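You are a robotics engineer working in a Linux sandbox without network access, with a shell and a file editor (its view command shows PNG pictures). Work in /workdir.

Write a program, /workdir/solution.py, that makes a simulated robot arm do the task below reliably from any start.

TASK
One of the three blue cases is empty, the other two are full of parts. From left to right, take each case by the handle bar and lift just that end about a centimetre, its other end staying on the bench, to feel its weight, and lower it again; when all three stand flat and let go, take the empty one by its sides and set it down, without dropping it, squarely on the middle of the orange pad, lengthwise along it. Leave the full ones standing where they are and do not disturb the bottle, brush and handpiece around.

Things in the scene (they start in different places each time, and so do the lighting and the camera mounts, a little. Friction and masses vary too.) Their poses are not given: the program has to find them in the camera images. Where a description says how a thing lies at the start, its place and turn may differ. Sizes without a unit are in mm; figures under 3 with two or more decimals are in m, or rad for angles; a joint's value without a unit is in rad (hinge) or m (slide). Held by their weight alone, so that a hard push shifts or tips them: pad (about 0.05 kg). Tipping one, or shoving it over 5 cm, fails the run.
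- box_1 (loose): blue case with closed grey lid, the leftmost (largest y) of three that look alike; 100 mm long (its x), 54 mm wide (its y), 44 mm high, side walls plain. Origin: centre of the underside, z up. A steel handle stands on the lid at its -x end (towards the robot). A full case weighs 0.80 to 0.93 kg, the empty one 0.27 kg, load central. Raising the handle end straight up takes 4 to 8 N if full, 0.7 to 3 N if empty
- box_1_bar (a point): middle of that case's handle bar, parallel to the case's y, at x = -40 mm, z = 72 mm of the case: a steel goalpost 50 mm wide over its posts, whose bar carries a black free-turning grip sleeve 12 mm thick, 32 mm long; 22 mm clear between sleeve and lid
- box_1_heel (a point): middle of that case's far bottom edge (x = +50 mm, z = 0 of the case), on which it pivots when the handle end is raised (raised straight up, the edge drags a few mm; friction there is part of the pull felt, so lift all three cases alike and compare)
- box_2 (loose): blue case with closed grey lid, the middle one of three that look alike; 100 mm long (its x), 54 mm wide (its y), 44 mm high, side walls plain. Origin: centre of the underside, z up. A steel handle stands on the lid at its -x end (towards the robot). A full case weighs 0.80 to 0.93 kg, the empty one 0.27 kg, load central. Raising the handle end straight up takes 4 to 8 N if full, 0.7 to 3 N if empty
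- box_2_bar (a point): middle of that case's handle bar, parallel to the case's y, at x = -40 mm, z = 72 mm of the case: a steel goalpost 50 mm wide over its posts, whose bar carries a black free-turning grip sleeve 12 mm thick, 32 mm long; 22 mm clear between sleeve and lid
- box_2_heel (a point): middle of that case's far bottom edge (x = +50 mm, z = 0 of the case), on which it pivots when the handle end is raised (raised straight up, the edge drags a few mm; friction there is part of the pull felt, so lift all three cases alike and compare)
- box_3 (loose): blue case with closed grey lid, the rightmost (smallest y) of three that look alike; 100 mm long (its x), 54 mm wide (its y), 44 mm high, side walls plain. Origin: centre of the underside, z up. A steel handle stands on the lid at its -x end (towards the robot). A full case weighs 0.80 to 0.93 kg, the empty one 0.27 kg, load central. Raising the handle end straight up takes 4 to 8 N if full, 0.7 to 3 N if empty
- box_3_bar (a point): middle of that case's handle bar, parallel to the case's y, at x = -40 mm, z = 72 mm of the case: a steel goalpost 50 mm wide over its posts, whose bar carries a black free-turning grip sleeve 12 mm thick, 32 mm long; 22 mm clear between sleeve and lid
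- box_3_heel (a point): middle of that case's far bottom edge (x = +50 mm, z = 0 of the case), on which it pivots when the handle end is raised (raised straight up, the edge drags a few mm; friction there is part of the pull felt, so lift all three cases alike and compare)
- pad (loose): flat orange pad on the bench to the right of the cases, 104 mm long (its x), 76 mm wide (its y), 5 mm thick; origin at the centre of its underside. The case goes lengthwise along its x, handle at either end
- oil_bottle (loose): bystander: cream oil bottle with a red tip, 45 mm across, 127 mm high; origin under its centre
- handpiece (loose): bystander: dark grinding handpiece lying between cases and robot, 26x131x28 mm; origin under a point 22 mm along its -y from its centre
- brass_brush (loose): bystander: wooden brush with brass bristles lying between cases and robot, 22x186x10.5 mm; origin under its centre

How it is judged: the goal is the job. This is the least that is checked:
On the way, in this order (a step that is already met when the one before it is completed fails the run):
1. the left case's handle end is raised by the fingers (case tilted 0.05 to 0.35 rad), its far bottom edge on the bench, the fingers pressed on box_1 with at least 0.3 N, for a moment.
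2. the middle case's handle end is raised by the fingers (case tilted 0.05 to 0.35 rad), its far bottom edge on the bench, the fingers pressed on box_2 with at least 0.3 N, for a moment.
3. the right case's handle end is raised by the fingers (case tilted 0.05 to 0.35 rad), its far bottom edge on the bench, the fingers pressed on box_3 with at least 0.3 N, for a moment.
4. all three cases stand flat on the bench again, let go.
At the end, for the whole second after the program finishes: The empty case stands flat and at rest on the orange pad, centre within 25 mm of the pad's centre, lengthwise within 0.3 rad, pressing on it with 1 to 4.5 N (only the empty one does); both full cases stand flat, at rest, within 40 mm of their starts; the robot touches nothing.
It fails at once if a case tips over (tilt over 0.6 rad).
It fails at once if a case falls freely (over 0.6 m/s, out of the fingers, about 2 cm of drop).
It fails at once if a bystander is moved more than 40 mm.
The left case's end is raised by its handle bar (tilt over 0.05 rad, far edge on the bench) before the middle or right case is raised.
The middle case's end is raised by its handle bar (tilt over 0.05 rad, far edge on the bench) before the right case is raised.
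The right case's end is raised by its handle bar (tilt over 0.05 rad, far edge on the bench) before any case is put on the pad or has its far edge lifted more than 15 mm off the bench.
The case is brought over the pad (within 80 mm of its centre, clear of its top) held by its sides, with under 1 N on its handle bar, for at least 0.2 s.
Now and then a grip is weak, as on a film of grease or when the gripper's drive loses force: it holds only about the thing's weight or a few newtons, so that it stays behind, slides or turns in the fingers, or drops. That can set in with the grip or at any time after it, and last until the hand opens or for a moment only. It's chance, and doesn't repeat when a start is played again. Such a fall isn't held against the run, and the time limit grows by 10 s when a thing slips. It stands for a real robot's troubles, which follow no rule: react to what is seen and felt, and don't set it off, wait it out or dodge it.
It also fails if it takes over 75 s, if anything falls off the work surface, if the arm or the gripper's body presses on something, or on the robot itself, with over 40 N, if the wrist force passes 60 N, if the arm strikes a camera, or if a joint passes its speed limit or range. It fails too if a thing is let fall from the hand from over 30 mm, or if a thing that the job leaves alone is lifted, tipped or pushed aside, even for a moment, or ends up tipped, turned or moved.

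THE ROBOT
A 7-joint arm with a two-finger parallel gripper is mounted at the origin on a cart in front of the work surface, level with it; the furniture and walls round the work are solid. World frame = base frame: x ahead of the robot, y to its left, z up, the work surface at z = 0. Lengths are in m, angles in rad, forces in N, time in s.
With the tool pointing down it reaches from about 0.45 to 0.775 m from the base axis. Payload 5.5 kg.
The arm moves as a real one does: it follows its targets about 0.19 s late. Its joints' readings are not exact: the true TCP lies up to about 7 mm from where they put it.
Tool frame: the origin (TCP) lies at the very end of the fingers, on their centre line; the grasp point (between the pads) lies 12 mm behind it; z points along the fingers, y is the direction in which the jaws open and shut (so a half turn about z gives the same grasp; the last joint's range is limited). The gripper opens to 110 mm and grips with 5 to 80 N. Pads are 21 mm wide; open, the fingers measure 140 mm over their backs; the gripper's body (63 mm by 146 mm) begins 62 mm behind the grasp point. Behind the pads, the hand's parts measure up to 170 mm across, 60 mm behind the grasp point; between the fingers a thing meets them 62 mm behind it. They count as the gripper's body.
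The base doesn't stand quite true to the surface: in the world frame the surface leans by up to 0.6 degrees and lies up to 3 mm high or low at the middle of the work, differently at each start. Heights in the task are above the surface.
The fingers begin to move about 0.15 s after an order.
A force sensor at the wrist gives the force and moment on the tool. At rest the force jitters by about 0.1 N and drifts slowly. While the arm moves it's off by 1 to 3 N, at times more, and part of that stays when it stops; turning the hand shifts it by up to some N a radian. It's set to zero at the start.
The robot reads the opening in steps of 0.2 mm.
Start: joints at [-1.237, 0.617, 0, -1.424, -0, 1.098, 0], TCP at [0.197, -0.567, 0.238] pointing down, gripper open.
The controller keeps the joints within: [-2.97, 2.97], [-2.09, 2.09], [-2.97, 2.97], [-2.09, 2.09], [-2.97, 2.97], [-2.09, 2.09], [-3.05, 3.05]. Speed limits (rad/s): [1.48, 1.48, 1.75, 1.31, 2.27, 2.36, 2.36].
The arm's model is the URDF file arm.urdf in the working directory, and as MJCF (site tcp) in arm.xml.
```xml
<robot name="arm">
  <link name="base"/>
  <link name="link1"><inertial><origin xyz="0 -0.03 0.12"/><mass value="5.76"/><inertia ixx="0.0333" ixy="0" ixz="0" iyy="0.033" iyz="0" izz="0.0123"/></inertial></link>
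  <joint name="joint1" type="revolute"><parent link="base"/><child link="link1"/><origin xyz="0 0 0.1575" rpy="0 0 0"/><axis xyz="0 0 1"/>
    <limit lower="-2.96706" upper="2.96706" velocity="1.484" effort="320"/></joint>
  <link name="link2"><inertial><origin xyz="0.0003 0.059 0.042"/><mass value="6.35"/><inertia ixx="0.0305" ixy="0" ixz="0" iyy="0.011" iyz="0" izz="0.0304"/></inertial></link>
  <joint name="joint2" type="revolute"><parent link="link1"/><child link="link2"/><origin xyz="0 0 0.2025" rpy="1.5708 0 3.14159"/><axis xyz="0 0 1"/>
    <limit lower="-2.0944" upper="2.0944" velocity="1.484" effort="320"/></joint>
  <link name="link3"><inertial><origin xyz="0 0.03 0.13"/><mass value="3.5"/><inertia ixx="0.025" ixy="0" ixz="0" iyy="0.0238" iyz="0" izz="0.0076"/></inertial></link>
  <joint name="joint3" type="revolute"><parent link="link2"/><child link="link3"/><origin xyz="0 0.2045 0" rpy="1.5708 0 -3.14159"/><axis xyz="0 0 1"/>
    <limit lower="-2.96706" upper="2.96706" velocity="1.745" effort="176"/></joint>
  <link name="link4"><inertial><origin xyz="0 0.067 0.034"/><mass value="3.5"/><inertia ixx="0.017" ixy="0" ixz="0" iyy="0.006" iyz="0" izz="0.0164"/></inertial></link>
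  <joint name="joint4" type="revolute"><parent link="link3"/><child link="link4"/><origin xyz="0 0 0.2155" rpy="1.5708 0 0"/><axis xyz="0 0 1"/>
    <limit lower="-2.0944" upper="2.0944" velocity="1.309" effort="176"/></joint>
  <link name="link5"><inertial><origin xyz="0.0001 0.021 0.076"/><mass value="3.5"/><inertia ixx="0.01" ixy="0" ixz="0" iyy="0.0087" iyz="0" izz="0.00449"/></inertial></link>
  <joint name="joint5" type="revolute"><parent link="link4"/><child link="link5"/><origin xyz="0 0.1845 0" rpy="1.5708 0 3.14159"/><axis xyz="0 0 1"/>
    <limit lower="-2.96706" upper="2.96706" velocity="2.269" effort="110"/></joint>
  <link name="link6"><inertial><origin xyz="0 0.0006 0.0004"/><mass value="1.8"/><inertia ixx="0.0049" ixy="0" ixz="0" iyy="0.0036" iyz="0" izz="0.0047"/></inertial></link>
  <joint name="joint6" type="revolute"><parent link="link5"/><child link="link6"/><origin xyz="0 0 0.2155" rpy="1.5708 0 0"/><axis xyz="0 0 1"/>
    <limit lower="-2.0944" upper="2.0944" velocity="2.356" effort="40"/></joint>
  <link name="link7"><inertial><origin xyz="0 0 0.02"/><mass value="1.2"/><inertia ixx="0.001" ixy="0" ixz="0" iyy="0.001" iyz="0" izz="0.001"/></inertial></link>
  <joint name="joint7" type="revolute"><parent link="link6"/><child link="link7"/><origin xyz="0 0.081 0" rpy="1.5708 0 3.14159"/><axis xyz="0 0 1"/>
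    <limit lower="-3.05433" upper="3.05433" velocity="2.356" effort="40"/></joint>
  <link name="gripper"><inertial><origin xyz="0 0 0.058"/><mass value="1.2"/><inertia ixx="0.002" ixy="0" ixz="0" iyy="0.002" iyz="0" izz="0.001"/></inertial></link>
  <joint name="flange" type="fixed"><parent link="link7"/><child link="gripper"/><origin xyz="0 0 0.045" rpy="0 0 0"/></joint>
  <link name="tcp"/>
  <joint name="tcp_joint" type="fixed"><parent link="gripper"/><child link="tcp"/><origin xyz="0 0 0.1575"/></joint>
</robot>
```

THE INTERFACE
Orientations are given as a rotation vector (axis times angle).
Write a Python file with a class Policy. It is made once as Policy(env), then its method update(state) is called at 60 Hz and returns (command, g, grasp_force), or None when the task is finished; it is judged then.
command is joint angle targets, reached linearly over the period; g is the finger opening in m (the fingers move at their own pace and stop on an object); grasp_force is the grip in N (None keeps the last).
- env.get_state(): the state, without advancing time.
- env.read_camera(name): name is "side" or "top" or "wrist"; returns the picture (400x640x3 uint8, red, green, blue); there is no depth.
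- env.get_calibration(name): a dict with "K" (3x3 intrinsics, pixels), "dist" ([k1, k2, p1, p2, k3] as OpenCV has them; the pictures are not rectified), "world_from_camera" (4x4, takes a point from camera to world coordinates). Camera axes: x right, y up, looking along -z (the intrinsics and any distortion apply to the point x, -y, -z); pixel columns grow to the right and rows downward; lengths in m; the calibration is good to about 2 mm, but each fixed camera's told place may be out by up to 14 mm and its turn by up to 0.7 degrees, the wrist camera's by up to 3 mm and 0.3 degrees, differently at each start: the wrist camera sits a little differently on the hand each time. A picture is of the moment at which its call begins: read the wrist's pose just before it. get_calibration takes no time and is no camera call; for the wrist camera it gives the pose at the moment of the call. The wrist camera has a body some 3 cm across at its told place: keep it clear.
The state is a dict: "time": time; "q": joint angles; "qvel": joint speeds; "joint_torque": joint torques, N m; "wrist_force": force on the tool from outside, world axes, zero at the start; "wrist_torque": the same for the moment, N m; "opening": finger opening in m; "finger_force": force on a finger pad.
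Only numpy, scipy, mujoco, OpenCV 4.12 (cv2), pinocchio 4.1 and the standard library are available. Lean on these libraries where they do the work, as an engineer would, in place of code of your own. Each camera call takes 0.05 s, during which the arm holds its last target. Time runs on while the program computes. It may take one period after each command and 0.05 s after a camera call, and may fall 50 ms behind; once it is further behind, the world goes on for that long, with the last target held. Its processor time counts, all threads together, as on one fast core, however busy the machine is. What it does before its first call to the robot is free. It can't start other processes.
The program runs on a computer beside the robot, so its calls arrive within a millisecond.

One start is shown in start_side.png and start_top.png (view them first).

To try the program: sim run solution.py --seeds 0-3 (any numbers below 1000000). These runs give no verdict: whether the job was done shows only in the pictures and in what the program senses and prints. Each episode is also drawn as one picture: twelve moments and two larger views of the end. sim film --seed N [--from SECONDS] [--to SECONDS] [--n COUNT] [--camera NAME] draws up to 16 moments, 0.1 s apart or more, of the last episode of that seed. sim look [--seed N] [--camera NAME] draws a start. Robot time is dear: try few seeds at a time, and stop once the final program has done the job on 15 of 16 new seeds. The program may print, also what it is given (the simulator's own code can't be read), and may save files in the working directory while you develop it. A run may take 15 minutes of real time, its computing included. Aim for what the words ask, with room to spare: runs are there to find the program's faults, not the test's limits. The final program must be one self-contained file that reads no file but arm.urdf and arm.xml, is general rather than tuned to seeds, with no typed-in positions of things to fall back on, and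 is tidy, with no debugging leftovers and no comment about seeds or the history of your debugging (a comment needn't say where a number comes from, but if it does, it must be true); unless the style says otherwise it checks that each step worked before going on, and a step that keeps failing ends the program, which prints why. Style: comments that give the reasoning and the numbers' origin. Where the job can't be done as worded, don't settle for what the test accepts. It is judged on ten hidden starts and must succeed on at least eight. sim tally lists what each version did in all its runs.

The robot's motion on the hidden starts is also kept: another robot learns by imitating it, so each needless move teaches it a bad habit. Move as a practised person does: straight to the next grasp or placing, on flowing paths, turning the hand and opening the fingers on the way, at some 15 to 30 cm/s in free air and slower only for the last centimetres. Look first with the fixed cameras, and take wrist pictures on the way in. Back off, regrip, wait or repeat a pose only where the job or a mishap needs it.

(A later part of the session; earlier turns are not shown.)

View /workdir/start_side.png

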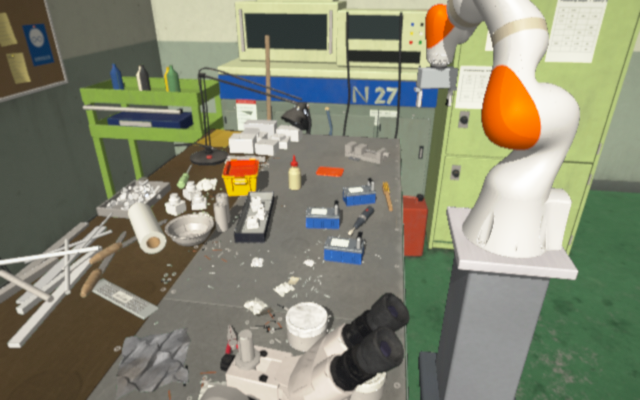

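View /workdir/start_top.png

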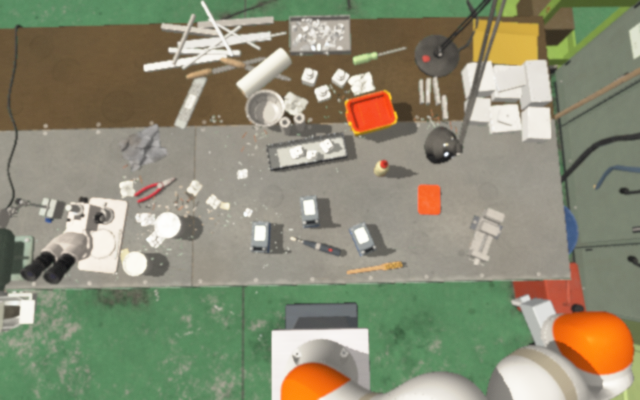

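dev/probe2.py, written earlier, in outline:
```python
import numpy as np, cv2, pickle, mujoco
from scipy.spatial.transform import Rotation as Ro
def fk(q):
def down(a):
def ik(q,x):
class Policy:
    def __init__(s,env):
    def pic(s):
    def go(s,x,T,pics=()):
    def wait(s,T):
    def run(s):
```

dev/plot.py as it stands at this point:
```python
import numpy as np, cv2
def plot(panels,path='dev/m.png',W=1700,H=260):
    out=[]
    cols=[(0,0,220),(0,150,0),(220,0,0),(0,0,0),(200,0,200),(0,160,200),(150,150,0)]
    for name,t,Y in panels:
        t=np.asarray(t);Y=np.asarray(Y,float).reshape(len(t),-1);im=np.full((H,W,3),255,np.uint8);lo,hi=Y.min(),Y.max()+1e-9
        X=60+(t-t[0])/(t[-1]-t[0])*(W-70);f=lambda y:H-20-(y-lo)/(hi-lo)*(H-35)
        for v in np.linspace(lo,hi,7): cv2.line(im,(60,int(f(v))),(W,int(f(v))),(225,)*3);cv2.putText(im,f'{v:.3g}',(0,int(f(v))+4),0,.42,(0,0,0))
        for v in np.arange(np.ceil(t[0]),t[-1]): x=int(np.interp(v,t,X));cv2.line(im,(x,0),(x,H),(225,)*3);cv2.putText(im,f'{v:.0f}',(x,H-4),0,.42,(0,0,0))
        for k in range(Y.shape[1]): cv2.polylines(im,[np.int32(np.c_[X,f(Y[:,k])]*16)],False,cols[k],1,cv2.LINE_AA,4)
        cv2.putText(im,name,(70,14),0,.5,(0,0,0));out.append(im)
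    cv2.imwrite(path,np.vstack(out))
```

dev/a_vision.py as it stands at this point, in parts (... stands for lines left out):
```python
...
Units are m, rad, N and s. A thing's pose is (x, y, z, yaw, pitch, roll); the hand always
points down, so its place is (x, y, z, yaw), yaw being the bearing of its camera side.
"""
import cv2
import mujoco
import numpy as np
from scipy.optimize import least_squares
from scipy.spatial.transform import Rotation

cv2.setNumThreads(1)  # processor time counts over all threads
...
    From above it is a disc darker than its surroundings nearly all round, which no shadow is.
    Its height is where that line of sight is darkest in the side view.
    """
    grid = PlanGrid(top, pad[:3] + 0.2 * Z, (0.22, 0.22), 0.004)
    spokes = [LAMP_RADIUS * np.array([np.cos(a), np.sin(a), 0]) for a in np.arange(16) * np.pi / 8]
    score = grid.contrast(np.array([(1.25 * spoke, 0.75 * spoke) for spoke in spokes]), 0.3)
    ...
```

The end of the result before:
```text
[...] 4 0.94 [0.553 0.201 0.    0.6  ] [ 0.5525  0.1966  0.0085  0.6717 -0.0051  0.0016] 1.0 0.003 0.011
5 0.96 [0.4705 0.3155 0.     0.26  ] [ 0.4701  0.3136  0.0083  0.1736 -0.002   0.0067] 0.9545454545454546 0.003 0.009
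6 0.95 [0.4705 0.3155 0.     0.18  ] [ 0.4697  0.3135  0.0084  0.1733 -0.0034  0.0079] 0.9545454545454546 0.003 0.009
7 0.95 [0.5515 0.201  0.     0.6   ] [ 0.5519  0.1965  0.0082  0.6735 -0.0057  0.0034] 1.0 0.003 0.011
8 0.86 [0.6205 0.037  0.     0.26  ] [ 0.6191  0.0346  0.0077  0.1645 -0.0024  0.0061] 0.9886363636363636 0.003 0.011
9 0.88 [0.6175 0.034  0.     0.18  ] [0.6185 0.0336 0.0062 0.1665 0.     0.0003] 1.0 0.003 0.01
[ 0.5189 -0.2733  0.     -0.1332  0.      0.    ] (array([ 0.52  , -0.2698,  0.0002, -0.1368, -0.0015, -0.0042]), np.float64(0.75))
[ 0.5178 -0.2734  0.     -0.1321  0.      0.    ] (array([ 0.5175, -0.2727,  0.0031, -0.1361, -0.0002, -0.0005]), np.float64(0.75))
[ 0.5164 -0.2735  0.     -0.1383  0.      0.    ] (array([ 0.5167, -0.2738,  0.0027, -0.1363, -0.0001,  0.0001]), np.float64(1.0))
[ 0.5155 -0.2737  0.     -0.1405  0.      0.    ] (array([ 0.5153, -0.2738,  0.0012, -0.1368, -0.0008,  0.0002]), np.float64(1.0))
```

```bash
cd /workdir; python3 - <<'E'
s=open('dev/a_vision.py').read()
s=s.replace("grid = PlanGrid(top, pad[:3] + 0.2 * Z, (0.22, 0.22), 0.004)","grid = PlanGrid(top, pad[:3] + 0.12 * X + 0.2 * Z, (0.16, 0.22), 0.004)  # over and beyond the pad")
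s=s.replace("import cv2\n","import itertools\nfrom collections import deque\n\nimport cv2\n").replace("from scipy.spatial","from scipy.signal import lfilter\nfrom scipy.spatial")
open('dev/a_vision.py','w').write(s)
E
cat > dev/b_motion.py <<'E'


# ------------------------------------------------------------------------------ motion

PERIOD = 1 / 60
LAG = 0.19  # by which the arm follows its targets
SPEED, ACCELERATION = 0.28, 1.3  # of the TCP in free air
TURN_SPEED = 1.8  # of the last joint, whose limit is 2.36
TURN_RANGE = 3.0  # of the last joint, whose limit is 3.05
NEAREST_REACH = 0.47  # paths stay this far from the base axis; the arm's reach ends near 0.45
TOOL_FROM_HAND = np.diag([-1.0, 1, -1, 1])  # the hand frame has x towards the camera and z up


def hand_frame(place):
    return frame(np.r_[place, 0, 0])


def last_joint(place):
    """With the hand down and joint 3 at zero, joint 7 makes up the yaw that joint 1 does not give."""
    return np.arctan2(place[1], place[0]) - place[3]


class Arm:
    """Kinematics from arm.xml."""

    MOVED = [0, 1, 3, 4, 5, 6]  # joint 3 stays as it starts, keeping the elbow above the work

    def __init__(self):
        self.model = mujoco.MjModel.from_xml_path("arm.xml")
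        self.data = mujoco.MjData(self.model)
        self.site = self.model.site("tcp").id

    def tool(self, q):
        self.data.qpos[:] = q
        mujoco.mj_kinematics(self.model, self.data)
        T = np.eye(4)
        T[:3, :3] = self.data.site_xmat[self.site].reshape(3, 3)
        T[:3, 3] = self.data.site_xpos[self.site]
        return T

    def solve(self, place, q):
        """Joint angles for a place near that of q, by Newton steps, kept inside the joint ranges."""
        goal, q, jacobian = hand_frame(place) @ TOOL_FROM_HAND, q.copy(), np.zeros((6, 7))
        for _ in range(2):
            T = self.tool(q)
            mujoco.mj_comPos(self.model, self.data)
            mujoco.mj_jacSite(self.model, self.data, jacobian[:3], jacobian[3:], self.site)
            error = np.r_[goal[:3, 3] - T[:3, 3], Rotation.from_matrix(goal[:3, :3] @ T[:3, :3].T).as_rotvec()]
            q[self.MOVED] += np.linalg.lstsq(jacobian[:, self.MOVED], error, rcond=1e-3)[0]
        return np.clip(q, self.model.jnt_range[:, 0] + 0.015, self.model.jnt_range[:, 1] - 0.015)


class Stroke:
    """A change of place from rest to rest: cosine speed ramps either side of a steady stretch.

    bow is the sideways offset half way; turn is how far the last joint moves, if not as the yaw.
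    """

    def __init__(self, change, start, speed=SPEED, bow=(0, 0, 0), turn=None):
        self.change, self.start, self.bow = np.asarray(change, float), start, np.r_[bow, 0]
        # Length of a shallow parabola, or the equivalent of the turn if that takes longer.
        length = max(np.hypot(np.linalg.norm(self.change[:3]), 2.3 * np.linalg.norm(bow)),
                     abs(self.change[3] if turn is None else turn) * speed / TURN_SPEED)
        self.ramp = max(np.sqrt(np.pi * length / (2 * ACCELERATION)).clip(max=0.34), 0.15)
        self.duration = self.ramp + max(length / speed, self.ramp)

    @property
    def end(self):
        return self.start + self.duration

    def at(self, time):
        def run_up(t):
            inside = np.clip(t, 0, self.ramp)
            return inside / 2 - self.ramp / (2 * np.pi) * np.sin(np.pi * inside / self.ramp) + np.maximum(t - self.ramp, 0)

        t, steady = np.asarray(time)[..., None] - self.start, self.duration - self.ramp
        done = (run_up(t) - run_up(t - steady)) / steady
        return done * self.change + 4 * done * (1 - done) * self.bow


class Path:
    """The hand's target as a sum of overlapping strokes, which rounds corners and lets a
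    correction be added on the move. Its clock stops while the target is held for a picture."""

    def __init__(self, place):
        self.origin, self.strokes, self.clock = np.array(place, float), [], 0.0

    @property
    def goal(self):
        return self.origin + sum(stroke.change for stroke in self.strokes)

    @property
    def end(self):
        return max([stroke.end for stroke in self.strokes], default=self.clock)

    def at(self, time):
        return self.origin + sum(stroke.at(time) for stroke in self.strokes)

    def advance(self):
        self.clock += PERIOD
        self.origin = self.origin + sum(s.change for s in self.strokes if s.end <= self.clock)
        self.strokes = [s for s in self.strokes if s.end > self.clock]
        return self.at(self.clock)

    def add(self, change, start=None, **style):
        self.strokes.append(Stroke(change, self.clock if start is None else max(start, self.clock), **style))
        return self.strokes[-1]

    def rise_to(self, z, start=None, **style):
        return self.add([0, 0, z - self.goal[2], 0], start, **style)

    def cross_to(self, place, start=None, bow=0.0):
        """Head for place, bowed away from the base by bow, or by more if reach demands it."""
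        here, change = self.goal, place - self.goal
        outward = np.array([change[1], -change[0], 0]) / max(np.hypot(*change[:2]), 1e-6)
        outward *= np.sign(outward @ here[:3])
        u = np.linspace(0, 1, 21)[:, None]
        nearest = min(NEAREST_REACH, np.hypot(*here[:2]), np.hypot(*place[:2])) - 0.003
        while np.hypot(*(here[:3] + u * change[:3] + 4 * u * (1 - u) * bow * outward).T[:2]).min() < nearest and bow < 0.3:
            bow += 0.005
        return self.add(change, start, bow=bow * outward, turn=last_joint(place) - last_joint(here))

    def brake(self):
        """Drop what is left of the strokes and coast to rest in 0.2 s."""
        place = self.at(self.clock)
        velocity = (place - self.at(self.clock - PERIOD)) / PERIOD
        coast = Stroke(velocity * 0.2, self.clock - 0.2)
        coast.ramp, coast.duration = 0.2, 0.4
        self.origin, self.strokes = place - coast.change / 2, [coast]


class Carry:
    """One way to take the case from start to goal (hand places): up, across and down, overlapping.

    height is the rise; lead is the share of the rise done before setting off, and of the
    descent done after arriving.
    """

    def __init__(self, half_turn, height, bow, lead):
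        self.half_turn, self.height, self.bow, self.lead = half_turn, height, bow, lead

    def set_off(self, path, goal):
        """Add the rise and the crossing to path. Returns the time at which to start down."""
        top = max(path.goal[2], goal[2]) + self.height
        rise = path.rise_to(top)
        cross = path.cross_to(np.r_[goal[:2], top, goal[3]], rise.start + self.lead * rise.duration, self.bow)
        return max(cross.end - (1 - self.lead) * rise.duration * 0.8, rise.end)


class Clearance:
    """Distances, by MuJoCo, from the hand and the case in it to the tall things on the bench."""

    MARGIN = 0.025  # wanted; covers the 1 cm or so to which bottle and lamp are known

    def __init__(self, cases, bottle, lamp, grip_height):
        def geom(kind, pos, size, yaw=0.0):
            return (f'<geom type="{kind}" pos="{pos[0]} {pos[1]} {pos[2]}" euler="0 0 {yaw}" '
                    f'size="{" ".join(map(str, size))}"/>')

        def case(pose):
            T = frame(pose)
            return (geom("box", apply(T, CASE[2] / 2 * Z), CASE / 2, pose[3])
                    + geom("box", apply(T, BAR - 0.011 * Z), (0.007, 0.025, 0.018), pose[3]))

        things = "".join(case(pose) for pose in cases)
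        if bottle is not None:  # wide up to its shoulder at about two thirds, then cap and nozzle
            things += geom("cylinder", bottle, (BOTTLE_RADIUS, 0.7 * BOTTLE_HEIGHT))
            things += geom("cylinder", bottle, (0.6 * BOTTLE_RADIUS, BOTTLE_HEIGHT))
        if lamp is not None:
            things += geom("sphere", lamp, (LAMP_RADIUS + 0.01,))  # the sphere is a rough fit
        hand = (case(np.r_[0, 0, -grip_height, 0, 0, 0])
                + geom("box", PALM_DEPTH / 2 * Z, (FINGER_HALF_WIDTH, CASE[1] / 2 + FINGER_THICKNESS, PALM_DEPTH / 2))
                + geom("box", (PALM_DEPTH + 0.043) * Z, (*PALM_HALF, 0.043))
                + geom("sphere", (0.073, 0.018, 0.137), (0.022,))  # the camera, from its calibration
                + geom("capsule", 0.26 * Z, (0.06, 0.05)))  # the wrist, round joint 6
        self.model = mujoco.MjModel.from_xml_string(
            f'<mujoco><compiler angle="radian"/><worldbody>{things}<body><freejoint/>{hand}</body></worldbody></mujoco>')
        self.data = mujoco.MjData(self.model)
        self.pairs = list(itertools.product(np.flatnonzero(self.model.geom_bodyid == 0),
                                            np.flatnonzero(self.model.geom_bodyid == 1)))

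    def at(self, place):
        self.data.qpos[:] = *place[:3], np.cos(place[3] / 2), 0, 0, np.sin(place[3] / 2)
        mujoco.mj_kinematics(self.model, self.data)
        a, b = np.transpose(self.pairs)
        apart = (np.linalg.norm(self.data.geom_xpos[a] - self.data.geom_xpos[b], axis=1)
                 - self.model.geom_rbound[a] - self.model.geom_rbound[b])
        return min([mujoco.mj_geomDistance(self.model, self.data, i, j, self.MARGIN, None)
                    for i, j in zip(a[apart < self.MARGIN], b[apart < self.MARGIN])], default=self.MARGIN)

    def along(self, path, step=0.05):
        """Clearances every step seconds; the arm's lag is modelled, as it cuts corners."""
        targets = path.at(np.arange(0, path.end + 2 * LAG, step)) - path.origin
        follow = 1 - np.exp(-step / (0.6 * LAG))
        return np.array([self.at(place) for place in path.origin + lfilter([follow], [1, follow - 1], targets, axis=0)])
E
cat > dev/c_task.py <<'E'


# -------------------------------------------------------------------------------- task

HOVER = 0.112  # TCP over the bench between cases: 3 cm clear of the handles, label in full view
BAR_GRIP_HEIGHT = BAR[2] - GRASP_DEPTH - 0.002  # a little deep, leaving room for a slip
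SIDE_GRIP_HEIGHT = 0.017  # pads on the walls, above the load, and the palm 1 cm over the handles
BAR_OPENING, SIDE_OPENING = 0.040, 0.072
BAR_FORCE, SIDE_FORCE = 15.0, 20.0
TILT = 0.117  # raises the bar by 10 mm
ATTEMPTS = 4

# How far a pose may be out before a fit: x, y, z, yaw, pitch, roll.
STANDING = np.array([0.005, 0.005, 0.008, 0.08, 0.008, 0.008])
HANDLED = np.array([0.005, 0.005, 0.005, 0.05, 0.08, 0.02])
GOOD_FIT = 0.6


def bar_place(case, tilt=0.0):
    """The hand on the bar, jaws along the case, once the case has pivoted on its heel by tilt."""
    bar = apply(frame(np.r_[case[:4], 0, 0]), HEEL + apply(frame([0, 0, 0, 0, tilt, 0]), BAR - HEEL))
    return np.r_[bar + (BAR_GRIP_HEIGHT - BAR[2]) * Z, case[3] - np.pi / 2]


def side_place(case):
    """The hand round the case's middle, camera over the end without the handle."""
    return np.r_[case[:3] + SIDE_GRIP_HEIGHT * Z, case[3]]


def within_turn_range(place):
    """The same place with its yaw taken round, then trimmed, into the last joint's range."""
    turn = np.clip(wrap(last_joint(place)), -TURN_RANGE, TURN_RANGE)
    return np.r_[place[:3], place[3] + last_joint(place) - turn]


class Policy:
    """Runs job(), a generator that yields once per control period."""

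    def __init__(self, env):
        self.env, self.arm = env, Arm()
        self.state = env.get_state()
        self.q = self.state["q"].copy()
        hand = self.hand()
        self.path = Path(pose_of(hand)[:4])
        self.opening, self.force = 0.110, BAR_FORCE
        self.mount_error = np.zeros(3)  # of the wrist camera's told place, in the tool frame
        self.steps = self.job()

    def update(self, state):
        self.state = state
        try:
            next(self.steps)
        except StopIteration:
            return None
        except Failure as failure:
            print(f"Stopped at {state['time']:.1f} s: {failure}")
            return None
        self.q = self.arm.solve(self.path.advance(), self.q)
        return self.q, self.opening, self.force

    def job(self):
        self.survey()
        pulls = []
        for i in range(3):
            if i == 0:
                yield from self.fly_in()
            else:
                yield from self.hop(bar_place(self.cases[i]), self.cases[i], BAR_OPENING)
            pulls.append((yield from self.weigh(i)))
        empty = int(np.argmin(pulls))
        print(f"Pulls {np.round(pulls, 1)} N: case {empty + 1} is the empty one.")
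        yield from self.deliver(empty)

    # ---- sensing

    def hand(self):
        return self.arm.tool(self.state["q"]) @ TOOL_FROM_HAND

    def fixed_shot(self, name):
        return Shot(self.env.read_camera(name), self.env.get_calibration(name))

    def wrist_shot(self):
        """A wrist picture with the hand's own parts masked; shot.hand is the hand's frame then."""
        self.state = self.env.get_state()
        calibration = self.env.get_calibration("wrist")
        shot = Shot(self.env.read_camera("wrist"), calibration)
        shot.hand = self.hand()
        shot.T[:3, 3] -= (shot.hand @ TOOL_FROM_HAND)[:3, :3] @ self.mount_error
        inner, wide = self.state["opening"] / 2 - 0.002, FINGER_HALF_WIDTH + 0.002
        for side in (1, -1):
            shot.hide(apply(shot.hand, corners((-wide, side * inner, -0.002),
                                               (wide, side * (inner + FINGER_THICKNESS + 0.005), PALM_DEPTH))))
        shot.hide(apply(shot.hand, corners((*-PALM_HALF, PALM_DEPTH), (*PALM_HALF, PALM_DEPTH))))
        return shot

    def mean_wrench(self, seconds):
        samples = []
        for _ in range(round(seconds / PERIOD)):
            yield
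            samples.append(np.r_[self.state["wrist_force"], self.state["wrist_torque"]])
        return np.mean(samples, axis=0)

    def survey(self):
        top, side = self.fixed_shot("top"), self.fixed_shot("side")
        self.cases, self.pad = find_cases(top, side), find_pad(top)
        if self.pad is None:
            raise Failure("the top camera shows no orange pad")
        self.bottle, self.lamp = find_bottle(top, side), find_lamp(top, side, self.pad)

    def look_at_pad(self, shot):
        """Refine the pad's pose; returns by how much it moved, or None if it is not seen well."""
        guess = find_pad(shot)
        if guess is None or np.linalg.norm(guess[:2] - self.pad[:2]) > 0.06:
            guess = self.pad
        pad, share = fit_edges(shot, pad_edges, np.r_[guess[:2], self.pad[2], guess[3], 0, 0], STANDING * [1, 1, 1, 1, .5, .5])
        self.note('pad', pad, share)
        if share < 0.8:
            return None
        moved, self.pad = pad[:3] - self.pad[:3], pad
        return moved

    def look_for_case(self, shot, guess, radius=0.035, spread=0.3):
        """The pose of a case standing within radius and spread (yaw) of guess, or None."""
        yaws = guess[3] + np.linspace(-spread, spread, 2 * int(np.ceil(spread / 0.1)) + 1)
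        for _, rough in search_cases(shot, guess[:3], (radius, radius), yaws, 0.0015, gap=0.003, label_contrast=0.3):
            pose, share = fit_edges(shot, case_edges, rough, STANDING)
            self.note('case', pose, share, pose-guess)
            if share > GOOD_FIT:
                return pose
        return None

    def note(self, *a):
        pass

    # ---- moving

    def run_to(self, time):
        while self.path.clock < time:
            yield

    def wait(self, seconds):
        yield from self.run_to(self.path.clock + seconds)

    def until(self, condition, seconds):
        deadline = self.path.clock + seconds
        while not condition() and self.path.clock < deadline:
            yield
        return condition()

    def fly_in(self):
        """Sweep in to above the left case. The sweep passes over the pad: one picture there
        calibrates the wrist camera on the open fingers and shows how far the top camera is out."""
        place = bar_place(self.cases[0])
        sweep = self.path.cross_to(np.r_[place[:2], HOVER + 0.01, place[3]])
        yield from self.until(lambda: self.pad[1] - self.hand()[1, 3] < -0.045, sweep.duration)
        shot = self.wrist_shot()
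        shot.hidden, hidden = np.zeros_like(shot.hidden), shot.hidden
        error, share = fit_edges(shot, lambda eye: finger_edges(self.state["opening"]), np.zeros(6),
                                 np.r_[[0.003] * 3, [1e-4] * 3], (12, 5, 3), shot.hand @ TOOL_FROM_HAND)
        self.note('fingers', error, share)
        shot.hidden = hidden
        if share > 0.8:
            self.mount_error = error[:3]
            shot.T[:3, 3] -= (shot.hand @ TOOL_FROM_HAND)[:3, :3] @ self.mount_error
        self.opening = BAR_OPENING
        moved = self.look_at_pad(shot)
        if moved is not None:
            for thing in (*self.cases, self.bottle, self.lamp):
                if thing is not None:
                    thing[:3] += moved
            self.path.add(np.r_[moved, 0], speed=0.03)
        yield from self.run_to(sweep.end - 0.2)

    def hop(self, place, case, opening):
        """Up off the last grasp and over to above place; returns just before arriving."""
        rise = self.path.rise_to(case[2] + HOVER)
        cross = self.path.cross_to(within_turn_range(np.r_[place[:2], self.path.goal[2], place[3]]), rise.start + 0.15)
        yield from self.wait(0.3)
        self.opening = opening
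        yield from self.run_to(cross.end - 0.15)

    def home_in(self, i, place_for):
        """Look at case i from the end of the approach, and go down to place_for(its pose)."""
        for _ in range(ATTEMPTS):
            case = self.look_for_case(self.wrist_shot(), self.cases[i])
            if case is not None:
                break
            yield from self.wait(0.25)
        else:
            raise Failure(f"the wrist camera does not find case {i + 1}")
        self.cases[i] = case
        place = within_turn_range(place_for(case))
        correction = self.path.add((place - self.path.goal) * [1, 1, 0, 1], speed=0.1)
        # The fingers reach the handle's height after about 0.25 s, and must be in line by then.
        descent = self.path.rise_to(place[2], correction.end - 0.3, speed=0.2)
        yield from self.run_to(descent.end)

    def grip(self, width, force):
        """Close; True if the fingers stop on something of that width."""
        self.opening, self.force = 0.0, force
        yield from self.until(lambda: self.state["finger_force"] > 0.7 * force, 0.9)
        return abs(self.state["opening"] - width) < 0.004

    def release(self, opening):
        self.opening = opening
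        if not (yield from self.until(lambda: self.state["opening"] > opening - 0.006, 1.5)):
            raise Failure("the fingers do not open")

    # ---- weighing

    def swing(self, case, start, end, speed):
        """Move the hand along the bar's arc, from one tilt of the case to another."""
        a, middle, b = (bar_place(case, tilt) for tilt in (start, (start + end) / 2, end))
        return self.path.add(b - a, speed=speed, bow=(middle - (a + b) / 2)[:3])

    def weigh(self, i):
        yield from self.home_in(i, bar_place)
        case = self.cases[i]
        yield from self.wait(0.3)
        before = yield from self.mean_wrench(0.2)
        ok = yield from self.grip(2 * SLEEVE_RADIUS, BAR_FORCE)
        self.note('grip', ok, self.state['opening'])
        yield from self.wait(0.1)
        yield from self.run_to(self.swing(case, 0, TILT, 0.04).end + 0.25)
        top = yield from self.mean_wrench(0.25)
        shot = self.wrist_shot()
        guess = pose_of(frame(np.r_[case[:4], 0, 0]) @ frame([*HEEL, 0, TILT, 0]) @ frame([*-HEEL, 0, 0, 0]))
        pose, share = fit_edges(shot, case_edges, guess, HANDLED)
        self.note('tilted', pose, share, pose - guess)
        yield from self.run_to(self.swing(case, TILT, 0, 0.04).end)
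        yield from self.release(BAR_OPENING)
        after = yield from self.mean_wrench(0.2)
        pose, share = fit_edges(self.wrist_shot(), case_edges, case, HANDLED)
        self.note('down', pose, share, pose - case)
        R = frame(case)[:3, :3]
        for base in (before, after):
            d = top - base
            self.note('wrench', R.T @ d[:3], R.T @ d[3:])
        return -(top - before)[2]

    def pad_place(self, half_turn, held):
        """The hand's place that puts a case, held at that pose in the hand, on the pad's middle."""
        yaw = self.pad[3] - held[3] - (np.pi if half_turn else 0)
        place = np.r_[self.pad[:3] + PAD[2] * Z - apply(frame([0, 0, 0, yaw, 0, 0]), held[:3]), yaw]
        place[3] += last_joint(place) - np.clip(last_joint(place), -TURN_RANGE, TURN_RANGE)
        return place

    def plan_carry(self, i):
        start = within_turn_range(side_place(self.cases[i]))
        room = Clearance(self.cases[:i] + self.cases[i + 1:], self.bottle, self.lamp, SIDE_GRIP_HEIGHT)
        best, least = None, np.inf
        for style in itertools.product((False, True), (0.045, 0.105, 0.15), (0, -0.05, 0.05), (0.4, 0.75)):
            carry, path = Carry(*style), Path(start)
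            goal = self.pad_place(carry.half_turn, np.r_[-SIDE_GRIP_HEIGHT * Z, 0])
            path.rise_to(goal[2], carry.set_off(path, goal))
            cost = path.end + 4 * carry.height
            if cost < least:
                c = room.along(path)
                cost += 3 * np.sum((1 - c / room.MARGIN) ** 3)
                if cost < least:
                    best, least = carry, cost
                    self.note('carry', style, cost, c.min())
        return best

    def deliver(self, i):
        yield from self.hop(side_place(self.cases[i]), self.cases[i], SIDE_OPENING)
        yield from self.home_in(i, side_place)
        carry = self.plan_carry(i)
        ok = yield from self.grip(CASE[1], SIDE_FORCE)
        self.note('grip', ok, self.state['opening'])
        held = pose_of(np.linalg.inv(self.hand()) @ frame(self.cases[i]))
        down = carry.set_off(self.path, self.pad_place(carry.half_turn, held))
        yield from self.wait(0.45)
        shot = self.wrist_shot()
        self.note('held', held, *fit_edges(shot, case_edges, held, HANDLED, base=shot.hand))
        yield from self.run_to(down - 0.3)
        shot = self.wrist_shot()
        held, share = fit_edges(shot, case_edges, held, HANDLED, base=shot.hand)
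        self.note('held', held, share)
        yield from self.run_to(down)
        shot = self.wrist_shot()
        goal = self.pad_place(carry.half_turn, held)
        self.path.add((goal - self.path.goal) * [1, 1, 0, 1], speed=0.1)
        fast = self.path.rise_to(goal[2] + 0.008)
        self.path.rise_to(goal[2] - 0.008, fast.end - 0.1, speed=0.015)
        yield from self.run_to(fast.end + 0.2)
        base = self.state['wrist_force'][2]
        yield from self.until(lambda: self.state['wrist_force'][2] > base + 3, 1.2)
        self.note('touch', self.hand()[2, 3] - goal[2], self.path.at(self.path.clock)[2] - goal[2])
        self.path = Path(np.r_[self.path.goal[:2], self.hand()[2, 3], self.path.goal[3]])
        yield from self.release(SIDE_OPENING)
        rise = self.path.rise_to(goal[2] + 0.08)
        yield from self.run_to(rise.end + 0.2)
        shot = self.wrist_shot()
E
cat > dev/z_log.py <<'E'


import pickle, os, time as _t
np.set_printoptions(precision=4, suppress=True, linewidth=200)
_Base = Policy
class Policy(_Base):
    def __init__(self, env):
        self.log, self.pics, self.notes = [], [], []
        rc = env.read_camera
        class E:
            get_state = staticmethod(env.get_state); get_calibration = staticmethod(env.get_calibration)
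            @staticmethod
            def read_camera(n):
                st, c = env.get_state(), env.get_calibration(n); im = rc(n); self.pics.append((n, st, c, im)); return im
        super().__init__(E)
    def note(self, *a):
        print(f"{self.state['time']:.2f}", *[round(float(x), 4) if isinstance(x, float) else x for x in a])
    def update(self, st):
        t = _t.process_time()
        try:
            r = super().update(st)
        except Exception:
            import traceback; print(traceback.format_exc()); r = None
        self.log.append((st, r, _t.process_time() - t))
        if r is None:
            n = len(os.listdir('/workdir/dev/logs'))
            f = f'/workdir/dev/logs/{n}_{os.getpid()}.pkl'
            pickle.dump((self.log, self.pics), open(f, 'wb')); print('log', f)
        return r
E
mkdir -p dev/logs
cat > dev/build.sh <<'E'
cat dev/a_vision.py dev/b_motion.py dev/c_task.py dev/z_log.py > dev/run.py
E
cat > dev/show.py <<'E'
import sys,glob; sys.path.insert(0,'dev')
from probe2 import *; from plot import plot
l,p=pickle.load(open(glob.glob(f'dev/logs/{sys.argv[1]}*.pkl')[0],'rb'));l=l[:-1]
if len(sys.argv)>2: l=[x for x in l if float(sys.argv[2])<=x[0]['time']<=float(sys.argv[3])]; p=[x for x in p if float(sys.argv[2])<=x[1]['time']<=float(sys.argv[3])]
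t=np.array([x[0]['time'] for x in l]);G=lambda k:np.array([x[0][k] for x in l])
P=np.array([fk(q)[0] for q in G('q')]);X=np.array([fk(x[1][0])[0] for x in l])
V=np.linalg.norm(np.gradient(P,t,axis=0),axis=1)
plot([('F',t,G('wrist_force')),('M',t,G('wrist_torque')),('speed',t,np.c_[V,abs(G('qvel')[:,6])/10]),('z',t,np.c_[P[:,2],X[:,2]].clip(0,.16)),('open',t,np.c_[G('opening'),[x[1][1] for x in l],G('finger_force')/300])],'dev/p.png')
print('gaps',[(round(t[i],2),round(t[i+1]-t[i],3)) for i in range(len(t)-1) if t[i+1]-t[i]>.02])
c=[]
for n,st,cal,im in p:
    if n=='wrist':
        im=cv2.LUT(im[...,::-1].copy(),np.uint8(255*(np.arange(256)/255)**.75));cv2.putText(im,f"{st['time']:.2f}",(5,25),0,.9,(0,255,255),2);c.append(cv2.resize(im,(480,300),interpolation=cv2.INTER_AREA))
c+=[c[0]*0]*(-len(c)%4)
cv2.imwrite('dev/m.png',np.vstack([np.hstack(c[i:i+4]) for i in range(0,len(c),4)]))
E
sh dev/build.sh; sim run dev/run.py --seeds 0; python3 dev/show.py 0_
```

```text
seed 0: ran (24.53 s, 0.08 s of it while the program computed)
  peaks (forces smoothed over 0.04 s; joint_speed as a share of its limit): {'wrist_N': 27.78, 'joint_speed': 0.76}
  printed:
    1.98 fingers [ 0.0012 -0.0006  0.0005 -0.      0.     -0.    ] 1.0
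    1.98 pad [ 0.5172 -0.2753  0.0041 -0.1366 -0.0001  0.0001] 1.0
    3.82 case [ 0.4708  0.3124  0.0079  0.176  -0.0025  0.0006] 0.9697 [-0.0118 -0.001   0.0038  0.076  -0.0025  0.0006]
    5.23 grip True 0.0116
    6.33 tilted [0.4718 0.3125 0.0148 0.1767 0.1061 0.0115] 0.9718 [ 0.0006  0.0001  0.001   0.0007 -0.0109  0.0115]
    7.35 down [ 0.4717  0.3127  0.0086  0.1768 -0.0108  0.0118] 0.9859 [ 0.0008  0.0003  0.0007  0.0007 -0.0083  0.0112]
    7.35 wrench [-0.1105 -0.0509 -5.3601] [-0.0283  0.0121 -0.0106]
    7.35 wrench [-0.1565 -0.2309 -5.4663] [-0.0332  0.0147 -0.009 ]
    8.35 case [ 0.5529  0.1958  0.0086  0.6749 -0.0035 -0.0001] 1.0 [-0.0078 -0.0006  0.0045 -0.0251 -0.0035 -0.0001]
    9.67 grip True 0.0116
    10.77 tilted [0.5537 0.1966 0.0142 0.6762 0.1058 0.0046] 1.0 [ 0.0005  0.0007 -0.0002  0.0014 -0.0112  0.0046]
    11.78 down [ 0.5538  0.197   0.0076  0.6744 -0.021   0.0028] 1.0 [ 0.001   0.0012 -0.001  -0.0005 -0.0175  0.0028]
    11.78 wrench [ 0.2348  0.1952 -1.9576] [ 0.019  -0.0427  0.0043]
    11.78 wrench [ 0.1745  0.1321 -1.8434] [ 0.019  -0.0375  0.0035]
    12.75 case [ 0.6198  0.0335  0.0079  0.1657 -0.0029  0.0004] 1.0 [-0.0069  0.0022  0.0038  0.0657 -0.0029  0.0004]
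    14.07 grip True 0.0116
    15.17 tilted [0.6207 0.0338 0.0138 0.1672 0.1065 0.0099] 0.9714 [ 0.0006  0.0002  0.0001  0.0015 -0.0105  0.0099]
    16.18 down [ 0.6206  0.0338  0.0076  0.1661 -0.0097  0.0071] 1.0 [ 0.0009  0.0003 -0.0003  0.0005 -0.0068  0.0066]
    16.18 wrench [-0.5211  0.1145 -4.9298] [ 0.0109  0.0697 -0.0001]
    16.18 wrench [-0.4166 -0.2168 -5.0489] [-0.0077  0.0606  0.0033]
    Pulls [5.4 2.  4.9] N: case 2 is the empty one.
    17.57 case [ 0.5531  0.1969  0.0077  0.6797 -0.0005  0.0003] 1.0 [ 0.0002  0.0012 -0.0009  0.0048  0.003   0.0003]
    18.45 carry (False, 0.045, 0, 0.4) 99.8318 -0.0229
    18.45 carry (False, 0.045, 0, 0.75) 98.7471 -0.0241
    18.45 carry (False, 0.045, -0.05, 0.4) 3.8397 0.0108
    18.45 carry (False, 0.105, 0, 0.4) 3.1089 0.025
    18.68 grip True 0.0539
    19.15 held [ 0.     -0.     -0.0179  0.     -0.0007  0.0002] [ 0.0002  0.0001 -0.018  -0.0031 -0.0119  0.0042] 1.0
    20.42 held [ 0.0002  0.0001 -0.0179 -0.0019 -0.01    0.0062] 1.0
    22.12 touch 0.001 -0.0016
    log /workdir/dev/logs/0_2818.pkl
seed 0 drawn, picture: /workdir/pics/film_3_0.png
1 run
gaps [(np.float64(0.0), np.float64(0.2)), (np.float64(1.98), np.float64(0.067)), (np.float64(3.82), np.float64(0.067)), (np.float64(6.33), np.float64(0.067)), (np.float64(7.35), np.float64(0.067)), (np.float64(8.35), np.float64(0.067)), (np.float64(10.77), np.float64(0.067)), (np.float64(11.78), np.float64(0.067)), (np.float64(12.75), np.float64(0.067)), (np.float64(15.17), np.float64(0.067)), (np.float64(16.18), np.float64(0.067)), (np.float64(17.57), np.float64(0.067)), (np.float64(19.15), np.float64(0.067)), (np.float64(20.42), np.float64(0.067)), (np.float64(20.77), np.float64(0.067))]
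```

View /workdir/dev/m.png

View /workdir/dev/p.png

View /workdir/pics/film_3_0.png

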